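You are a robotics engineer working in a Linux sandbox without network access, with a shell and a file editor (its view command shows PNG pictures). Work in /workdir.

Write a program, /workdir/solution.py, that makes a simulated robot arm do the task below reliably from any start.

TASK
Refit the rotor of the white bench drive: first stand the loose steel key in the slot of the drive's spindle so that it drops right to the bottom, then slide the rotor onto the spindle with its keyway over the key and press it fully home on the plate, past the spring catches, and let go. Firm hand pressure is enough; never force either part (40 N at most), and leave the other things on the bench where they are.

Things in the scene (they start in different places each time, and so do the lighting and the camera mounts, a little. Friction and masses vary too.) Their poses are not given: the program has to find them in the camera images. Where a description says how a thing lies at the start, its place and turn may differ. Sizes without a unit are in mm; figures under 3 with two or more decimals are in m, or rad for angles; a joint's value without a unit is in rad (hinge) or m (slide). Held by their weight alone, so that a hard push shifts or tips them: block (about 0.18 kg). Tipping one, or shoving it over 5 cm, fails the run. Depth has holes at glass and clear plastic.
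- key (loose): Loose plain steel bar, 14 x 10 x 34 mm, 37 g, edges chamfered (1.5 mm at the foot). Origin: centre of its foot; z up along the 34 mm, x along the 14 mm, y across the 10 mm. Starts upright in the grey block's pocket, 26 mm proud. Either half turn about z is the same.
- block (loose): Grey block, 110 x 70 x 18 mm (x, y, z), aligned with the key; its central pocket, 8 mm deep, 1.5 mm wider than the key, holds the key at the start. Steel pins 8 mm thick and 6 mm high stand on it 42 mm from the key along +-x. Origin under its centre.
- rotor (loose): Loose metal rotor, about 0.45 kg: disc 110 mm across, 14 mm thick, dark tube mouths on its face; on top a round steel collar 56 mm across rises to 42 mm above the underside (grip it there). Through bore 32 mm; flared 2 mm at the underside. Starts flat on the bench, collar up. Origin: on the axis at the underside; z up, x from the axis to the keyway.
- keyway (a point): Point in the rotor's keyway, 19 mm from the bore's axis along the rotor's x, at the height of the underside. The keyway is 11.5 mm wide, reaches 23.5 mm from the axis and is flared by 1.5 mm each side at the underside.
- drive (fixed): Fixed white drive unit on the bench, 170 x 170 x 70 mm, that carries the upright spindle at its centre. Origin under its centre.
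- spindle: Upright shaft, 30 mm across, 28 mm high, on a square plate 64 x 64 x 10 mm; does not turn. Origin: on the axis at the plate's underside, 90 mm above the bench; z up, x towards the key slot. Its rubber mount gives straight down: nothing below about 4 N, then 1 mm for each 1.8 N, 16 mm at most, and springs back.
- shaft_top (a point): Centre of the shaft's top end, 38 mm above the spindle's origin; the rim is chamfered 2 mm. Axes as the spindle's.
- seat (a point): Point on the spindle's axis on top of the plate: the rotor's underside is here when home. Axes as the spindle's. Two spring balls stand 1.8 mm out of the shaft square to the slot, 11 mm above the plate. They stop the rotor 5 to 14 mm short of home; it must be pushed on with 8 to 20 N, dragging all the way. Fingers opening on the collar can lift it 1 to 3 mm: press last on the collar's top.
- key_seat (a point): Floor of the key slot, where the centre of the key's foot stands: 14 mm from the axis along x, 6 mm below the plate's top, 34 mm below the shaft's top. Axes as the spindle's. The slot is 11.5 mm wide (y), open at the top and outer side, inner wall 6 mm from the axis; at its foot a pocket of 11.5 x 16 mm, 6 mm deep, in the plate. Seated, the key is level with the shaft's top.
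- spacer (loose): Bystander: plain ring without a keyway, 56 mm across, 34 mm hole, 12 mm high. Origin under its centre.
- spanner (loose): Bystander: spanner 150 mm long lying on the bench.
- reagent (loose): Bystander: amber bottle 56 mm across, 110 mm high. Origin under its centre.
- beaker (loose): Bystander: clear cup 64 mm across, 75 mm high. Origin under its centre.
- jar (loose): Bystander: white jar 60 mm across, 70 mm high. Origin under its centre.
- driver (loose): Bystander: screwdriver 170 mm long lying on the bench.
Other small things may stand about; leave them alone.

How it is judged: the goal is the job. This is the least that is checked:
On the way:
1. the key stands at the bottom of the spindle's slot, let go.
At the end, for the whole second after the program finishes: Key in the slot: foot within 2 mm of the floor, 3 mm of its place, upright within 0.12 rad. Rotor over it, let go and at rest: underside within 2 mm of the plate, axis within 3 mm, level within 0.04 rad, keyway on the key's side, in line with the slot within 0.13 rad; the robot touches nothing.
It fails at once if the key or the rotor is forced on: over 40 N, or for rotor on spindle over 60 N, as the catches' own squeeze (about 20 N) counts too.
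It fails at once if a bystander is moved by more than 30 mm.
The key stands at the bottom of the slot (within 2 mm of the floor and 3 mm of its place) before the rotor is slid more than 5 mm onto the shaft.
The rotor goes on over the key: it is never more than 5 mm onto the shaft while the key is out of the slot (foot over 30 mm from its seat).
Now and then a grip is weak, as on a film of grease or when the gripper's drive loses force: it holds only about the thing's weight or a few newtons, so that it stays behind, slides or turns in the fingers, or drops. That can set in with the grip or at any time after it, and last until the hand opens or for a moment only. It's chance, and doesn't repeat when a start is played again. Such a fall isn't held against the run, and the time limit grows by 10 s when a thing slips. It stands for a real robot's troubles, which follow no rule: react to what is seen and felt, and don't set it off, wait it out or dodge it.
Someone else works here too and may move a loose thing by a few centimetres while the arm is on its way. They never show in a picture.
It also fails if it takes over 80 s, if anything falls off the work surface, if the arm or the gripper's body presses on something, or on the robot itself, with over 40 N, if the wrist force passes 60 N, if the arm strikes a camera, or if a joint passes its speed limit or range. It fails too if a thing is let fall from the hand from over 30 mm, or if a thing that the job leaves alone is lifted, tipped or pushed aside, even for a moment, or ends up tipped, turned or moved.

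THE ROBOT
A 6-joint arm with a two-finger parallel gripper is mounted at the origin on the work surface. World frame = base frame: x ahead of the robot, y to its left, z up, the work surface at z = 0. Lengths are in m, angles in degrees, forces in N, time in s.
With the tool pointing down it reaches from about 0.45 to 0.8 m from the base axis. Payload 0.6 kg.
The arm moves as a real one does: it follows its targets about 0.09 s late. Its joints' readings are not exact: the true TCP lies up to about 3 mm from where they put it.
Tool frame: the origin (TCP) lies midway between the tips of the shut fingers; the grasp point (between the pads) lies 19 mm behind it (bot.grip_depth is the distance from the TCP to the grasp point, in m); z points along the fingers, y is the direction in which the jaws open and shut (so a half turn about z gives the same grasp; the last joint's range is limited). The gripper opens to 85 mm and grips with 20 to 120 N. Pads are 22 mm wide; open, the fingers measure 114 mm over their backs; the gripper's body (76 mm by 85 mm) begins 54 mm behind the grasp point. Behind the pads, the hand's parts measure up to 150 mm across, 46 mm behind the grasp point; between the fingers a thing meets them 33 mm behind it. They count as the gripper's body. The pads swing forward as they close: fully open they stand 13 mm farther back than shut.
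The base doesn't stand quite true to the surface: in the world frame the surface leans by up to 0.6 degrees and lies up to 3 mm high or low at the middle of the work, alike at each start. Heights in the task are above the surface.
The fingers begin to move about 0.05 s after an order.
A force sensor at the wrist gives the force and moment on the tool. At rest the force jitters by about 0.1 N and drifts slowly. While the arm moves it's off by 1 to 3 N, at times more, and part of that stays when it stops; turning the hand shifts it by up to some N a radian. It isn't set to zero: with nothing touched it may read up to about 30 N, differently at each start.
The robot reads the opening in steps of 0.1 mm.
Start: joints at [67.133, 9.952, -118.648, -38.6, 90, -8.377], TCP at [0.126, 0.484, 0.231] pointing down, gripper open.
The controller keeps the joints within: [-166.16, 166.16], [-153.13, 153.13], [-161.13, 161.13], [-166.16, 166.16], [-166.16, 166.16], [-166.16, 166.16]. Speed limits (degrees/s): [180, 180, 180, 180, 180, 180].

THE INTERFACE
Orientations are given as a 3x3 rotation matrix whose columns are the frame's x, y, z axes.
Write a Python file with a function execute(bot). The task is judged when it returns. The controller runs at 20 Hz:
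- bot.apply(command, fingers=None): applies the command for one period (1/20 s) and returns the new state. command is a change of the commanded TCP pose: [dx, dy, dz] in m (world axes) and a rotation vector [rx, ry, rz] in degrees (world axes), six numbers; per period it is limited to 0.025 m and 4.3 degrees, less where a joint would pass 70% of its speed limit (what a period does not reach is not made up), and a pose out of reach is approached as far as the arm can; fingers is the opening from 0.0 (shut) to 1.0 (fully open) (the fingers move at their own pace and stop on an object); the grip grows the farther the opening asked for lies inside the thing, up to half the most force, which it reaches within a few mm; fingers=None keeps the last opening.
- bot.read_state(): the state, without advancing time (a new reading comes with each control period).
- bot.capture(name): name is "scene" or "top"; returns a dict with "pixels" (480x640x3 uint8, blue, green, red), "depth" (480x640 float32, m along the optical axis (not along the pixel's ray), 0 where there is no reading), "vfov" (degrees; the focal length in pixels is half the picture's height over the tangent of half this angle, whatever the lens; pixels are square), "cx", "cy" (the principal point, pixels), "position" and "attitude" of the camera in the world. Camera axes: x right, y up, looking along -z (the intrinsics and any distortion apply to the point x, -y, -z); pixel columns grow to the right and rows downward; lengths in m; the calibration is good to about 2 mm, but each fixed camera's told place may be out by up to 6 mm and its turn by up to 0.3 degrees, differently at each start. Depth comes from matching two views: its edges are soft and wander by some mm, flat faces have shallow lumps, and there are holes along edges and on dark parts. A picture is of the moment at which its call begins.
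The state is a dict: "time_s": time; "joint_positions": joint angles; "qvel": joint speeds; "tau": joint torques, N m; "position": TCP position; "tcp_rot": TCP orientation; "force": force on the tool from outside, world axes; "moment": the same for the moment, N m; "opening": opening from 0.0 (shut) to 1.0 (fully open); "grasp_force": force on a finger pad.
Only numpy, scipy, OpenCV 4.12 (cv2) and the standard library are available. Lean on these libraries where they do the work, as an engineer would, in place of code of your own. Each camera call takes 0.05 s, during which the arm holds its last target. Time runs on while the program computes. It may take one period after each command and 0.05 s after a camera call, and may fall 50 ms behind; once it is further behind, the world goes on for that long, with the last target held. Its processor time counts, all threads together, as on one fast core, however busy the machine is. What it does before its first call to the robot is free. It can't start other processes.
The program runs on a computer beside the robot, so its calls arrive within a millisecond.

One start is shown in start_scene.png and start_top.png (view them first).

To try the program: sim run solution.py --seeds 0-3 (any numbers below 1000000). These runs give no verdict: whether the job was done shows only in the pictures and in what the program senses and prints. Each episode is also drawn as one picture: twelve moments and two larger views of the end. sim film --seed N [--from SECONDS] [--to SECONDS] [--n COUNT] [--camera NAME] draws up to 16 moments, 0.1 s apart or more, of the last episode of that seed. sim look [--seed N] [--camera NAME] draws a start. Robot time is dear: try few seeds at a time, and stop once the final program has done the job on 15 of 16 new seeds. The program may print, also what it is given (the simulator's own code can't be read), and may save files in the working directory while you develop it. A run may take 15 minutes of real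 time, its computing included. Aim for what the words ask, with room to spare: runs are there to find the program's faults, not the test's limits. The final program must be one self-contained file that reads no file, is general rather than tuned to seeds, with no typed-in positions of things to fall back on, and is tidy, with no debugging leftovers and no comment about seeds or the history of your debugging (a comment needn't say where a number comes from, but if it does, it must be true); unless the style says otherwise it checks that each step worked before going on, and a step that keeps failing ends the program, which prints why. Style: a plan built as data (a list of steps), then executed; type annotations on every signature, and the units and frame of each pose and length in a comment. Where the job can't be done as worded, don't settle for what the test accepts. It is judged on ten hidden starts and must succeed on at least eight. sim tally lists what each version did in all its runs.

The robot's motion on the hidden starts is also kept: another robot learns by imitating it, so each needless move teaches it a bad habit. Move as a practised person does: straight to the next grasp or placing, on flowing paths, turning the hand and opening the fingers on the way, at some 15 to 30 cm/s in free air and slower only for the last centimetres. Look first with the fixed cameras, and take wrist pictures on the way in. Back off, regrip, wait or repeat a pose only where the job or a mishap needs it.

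View /workdir/start_scene.png

View /workdir/start_top.png

```bash
cd /workdir; ls -la; sim --help; sim run --help; sim look --help; sim film --help; nproc; python3 -V; python3 -c "import matplotlib"
```

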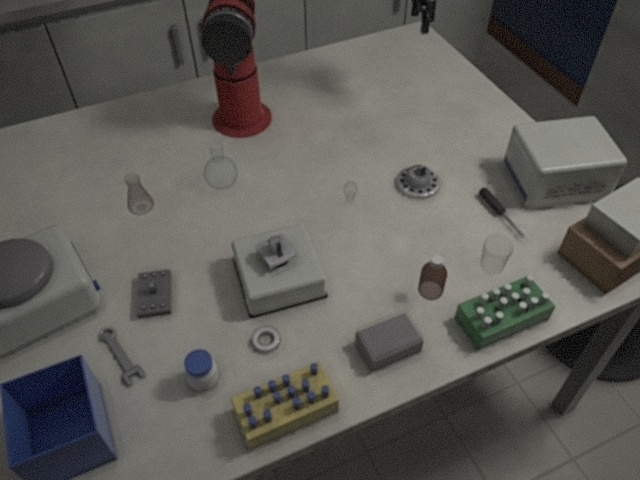

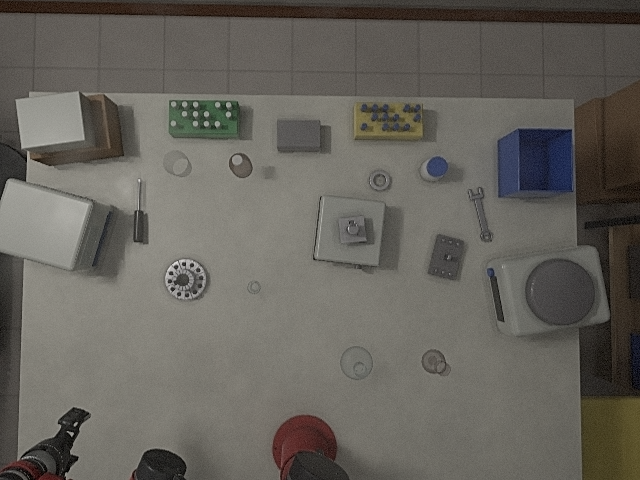

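```text
total 896
drwxr-xr-x  3 agent agent   4096 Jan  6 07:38 .
drwxr-xr-x 23 root  root    4096 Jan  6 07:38 ..
drwxr-xr-x  2 agent agent   4096 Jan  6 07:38 pics
-rw-r--r--  1 agent agent 453419 Jan  1  1970 start_scene.png
-rw-r--r--  1 agent agent 448275 Jan  1  1970 start_top.png
usage: sim [-h] {run,look,film,tally} ...

positional arguments:
  {run,look,film,tally}

options:
  -h, --help            show this help message and exit
usage: sim run [-h] [--seeds SEEDS] [--film] program

positional arguments:
  program

options:
  -h, --help     show this help message and exit
  --seeds SEEDS
  --film
usage: sim look [-h] [--seed SEED] [--camera CAMERA]

options:
  -h, --help       show this help message and exit
  --seed SEED
  --camera CAMERA
usage: sim film [-h] [--seed SEED] [--from START] [--to STOP] [--n N]
                [--camera CAMERA]

options:
  -h, --help       show this help message and exit
  --seed SEED
  --from START
  --to STOP
  --n N
  --camera CAMERA
4
Python 3.13.15
Traceback (most recent call last):
  File "<string>", line 1, in <module>
    import matplotlib
ModuleNotFoundError: No module named 'matplotlib'
```

```bash
cd /workdir; mkdir -p data; cat > grab.py <<'E'
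import numpy as np, pickle, time, os
def execute(bot):
    s=bot.read_state(); print(s, bot.grip_depth, [a for a in dir(bot) if not a.startswith('_')])
    d={'state':s}
    for n in ('top','scene'):
        d[n]=[bot.capture(n) for i in range(6)]
        print({k:v for k,v in d[n][0].items() if k not in('pixels','depth')})
    n=len([f for f in os.listdir('data') if f.startswith('g')])
    pickle.dump(d,open('data/g%d.pkl'%int(time.time()*1000),'wb'))
E
sim run grab.py --seeds 0-3; ls -la data pics
```

```text
seed 0: ran (1.9 s)
  peaks (forces smoothed over 0.04 s; joint_speed as a share of its limit): {'wrist_N': 0.03, 'joint_speed': 0.0}
  printed:
    {'time_s': 0.0, 'joint_positions': array([  67.13312443,   10.29251879, -118.65281572,  -38.30798685,
             89.99949124,   -8.37751487]), 'qvel': array([ 0.12622719, -0.06812824, -0.20657904, -0.14445371, -0.15819073,
           -0.00454932]), 'tau': array([ 3.93784355e-02, -2.20932905e+01,  1.73981319e+01, -4.62383661e+00,
            2.57090979e-03,  1.14474165e-02]), 'position': array([0.12492901, 0.48250898, 0.22726525]), 'tcp_rot': array([[ 0.25104776,  0.96796509, -0.00431435],
           [ 0.96791211, -0.25107972, -0.01025284],
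           [-0.01100763, -0.00160196, -0.99993813]]), 'force': array([  4.37237722,   8.5192551 , -14.27712259]), 'moment': array([ 0.2253307 , -0.27217587, -0.09237856]), 'grasp_force': 0.0, 'opening': 1.0001170960187353} 0.0187 ['PlanningError', 'apply', 'capture', 'grip_depth', 'read_state']
    {'vfov': 54.30314421699617, 'cx': 312.5648515209042, 'cy': 236.81070154657198, 'position': array([ 0.48118793, -0.00451035,  1.23939827]), 'attitude': array([[-0.00735554,  0.9976512 , -0.06810276],
           [-0.99995169, -0.00689425,  0.00700605],
           [ 0.00652008,  0.06815101,  0.99765371]])}
    {'vfov': 43.6904829755464, 'cx': 320.84376211379924, 'cy': 234.96074285095003, 'position': array([ 1.32649936, -0.34740091,  1.09962744]), 'attitude': array([[ 4.09870132e-01, -6.93368623e-01,  5.92660466e-01],
           [ 9.12143887e-01,  3.11609202e-01, -2.66257833e-01],
           [-6.36281231e-05,  6.49722755e-01,  7.60171256e-01]])}
seed 1: ran (1.9 s)
  peaks (forces smoothed over 0.04 s; joint_speed as a share of its limit): {'wrist_N': 0.03, 'joint_speed': 0.0}
  printed:
    {'time_s': 0.0, 'joint_positions': array([  67.13352225,   10.29288337, -118.65337051,  -38.30838283,
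             89.99960361,   -8.37646262]), 'qvel': array([-0.02314519,  0.03716887, -0.17472048, -0.06354439,  0.25746599,
            0.18392433]), 'tau': array([  0.04553642, -22.13052778,  17.41218654,  -4.61961945,
             0.03395063,   0.02653279]), 'position': array([0.12492415, 0.48250744, 0.22725938]), 'tcp_rot': array([[ 0.25105878,  0.96796221, -0.00431963],
           [ 0.96790915, -0.25109081, -0.01026052],
           [-0.01101642, -0.00160502, -0.99993803]]), 'force': array([ 1.30058064, -8.03927171, -3.67932637]), 'moment': array([-0.08539928,  0.03134168, -0.08432566]), 'grasp_force': 0.0, 'opening': 1.0001170960187353} 0.0187 ['PlanningError', 'apply', 'capture', 'grip_depth', 'read_state']
    {'vfov': 54.30314421699617, 'cx': 312.5648515209042, 'cy': 236.81070154657198, 'position': array([0.46278823, 0.00583866, 1.26106074]), 'attitude': array([[-0.02048196,  0.99681941, -0.07701661],
           [-0.99978496, -0.02017093,  0.00481425],
           [ 0.00324544,  0.07709865,  0.99701819]])}
    {'vfov': 43.6904829755464, 'cx': 320.84376211379924, 'cy': 234.96074285095003, 'position': array([ 1.32970939, -0.37123243,  1.06291633]), 'attitude': array([[ 0.43403218, -0.67153237,  0.60055004],
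           [ 0.90089545,  0.32215259, -0.29086955],
           [ 0.00185956,  0.66727954,  0.74480505]])}
seed 2: ran (1.9 s)
  peaks (forces smoothed over 0.04 s; joint_speed as a share of its limit): {'wrist_N': 0.03, 'joint_speed': 0.0}
  printed:
    {'time_s': 0.0, 'joint_positions': array([  67.13405771,   10.29289699, -118.65311466,  -38.30802395,
             89.9991708 ,   -8.37614347]), 'qvel': array([-0.05008175, -0.09769361,  0.1470945 ,  0.02338054,  0.15280176,
           -0.16337872]), 'tau': array([ 3.94804490e-02, -2.21555591e+01,  1.73970221e+01, -4.62440271e+00,
            5.14760564e-03, -2.03666860e-02]), 'position': array([0.1249214 , 0.48250827, 0.22725989]), 'tcp_rot': array([[ 0.25105511,  0.96796318, -0.00431337],
           [ 0.96791007, -0.25108708, -0.01026537],
           [-0.01101953, -0.00159778, -0.99993801]]), 'force': array([ -0.32587832,  -3.13119617, -12.23031646]), 'moment': array([ 0.08945838,  0.1750827 , -0.04578991]), 'grasp_force': 0.0, 'opening': 1.0001170960187353} 0.0187 ['PlanningError', 'apply', 'capture', 'grip_depth', 'read_state']
    {'vfov': 54.30314421699617, 'cx': 312.5648515209042, 'cy': 236.81070154657198, 'position': array([0.47405349, 0.0223432 , 1.26786997]), 'attitude': array([[ 0.01216329,  0.99727886, -0.07271124],
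           [-0.9994709 ,  0.01431929,  0.02920418],
           [ 0.03016589,  0.07231755,  0.99692537]])}
    {'vfov': 43.6904829755464, 'cx': 320.84376211379924, 'cy': 234.96074285095003, 'position': array([ 1.34521241, -0.3399235 ,  1.08444673]), 'attitude': array([[ 0.40762437, -0.68768934,  0.60077096],
           [ 0.91293817,  0.32106945, -0.25190933],
           [-0.01965384,  0.65115113,  0.75869357]])}
seed 3: ran (1.9 s)
  peaks (forces smoothed over 0.04 s; joint_speed as a share of its limit): {'wrist_N': 0.03, 'joint_speed': 0.0}
  printed:
    {'time_s': 0.0, 'joint_positions': array([  67.13367187,   10.29282541, -118.65351199,  -38.30806916,
             90.00013903,   -8.37667224]), 'qvel': array([-0.08565444,  0.10701634,  0.03337272,  0.06637851, -0.02075389,
           -0.11265322]), 'tau': array([ 1.57131347e-02, -2.21976142e+01,  1.73906247e+01, -4.59254411e+00,
            1.85478289e-02, -3.98367731e-03]), 'position': array([0.12492002, 0.48250654, 0.22725769]), 'tcp_rot': array([[ 0.25105269,  0.96796374, -0.00433091],
           [ 0.96791067, -0.25108484, -0.01026329],
           [-0.01102192, -0.00161531, -0.99993795]]), 'force': array([ 3.99608895, -0.06259826,  0.28230006]), 'moment': array([-0.00639498, -0.05133087, -0.02330871]), 'grasp_force': 0.0, 'opening': 1.0001170960187353} 0.0187 ['PlanningError', 'apply', 'capture', 'grip_depth', 'read_state']
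    {'vfov': 54.30314421699617, 'cx': 312.5648515209042, 'cy': 236.81070154657198, 'position': array([0.48813498, 0.00633882, 1.26663161]), 'attitude': array([[ 0.02341835,  0.99879026, -0.04323887],
           [-0.99971466,  0.02319239, -0.0057202 ],
           [-0.00471046,  0.04336049,  0.99904839]])}
    {'vfov': 43.6904829755464, 'cx': 320.84376211379924, 'cy': 234.96074285095003, 'position': array([ 1.34503438, -0.35674146,  1.08671654]), 'attitude': array([[ 0.41045459, -0.68963355,  0.59660086],
           [ 0.91183956,  0.31664284, -0.26131576],
           [-0.00869727,  0.65126252,  0.75880266]])}
4 run
data:
total 75632
drwxr-xr-x 2 agent agent     4096 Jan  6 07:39 .
drwxr-xr-x 4 agent agent     4096 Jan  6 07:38 ..
-rw-r--r-- 1 agent agent 25809261 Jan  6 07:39 g1799221148049.pkl
-rw-r--r-- 1 agent agent 25809261 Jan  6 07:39 g1799221148050.pkl
-rw-r--r-- 1 agent agent 25809261 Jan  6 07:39 g1799221148078.pkl

pics:
total 8
drwxr-xr-x 2 agent agent 4096 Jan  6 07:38 .
drwxr-xr-x 4 agent agent 4096 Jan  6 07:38 ..
```

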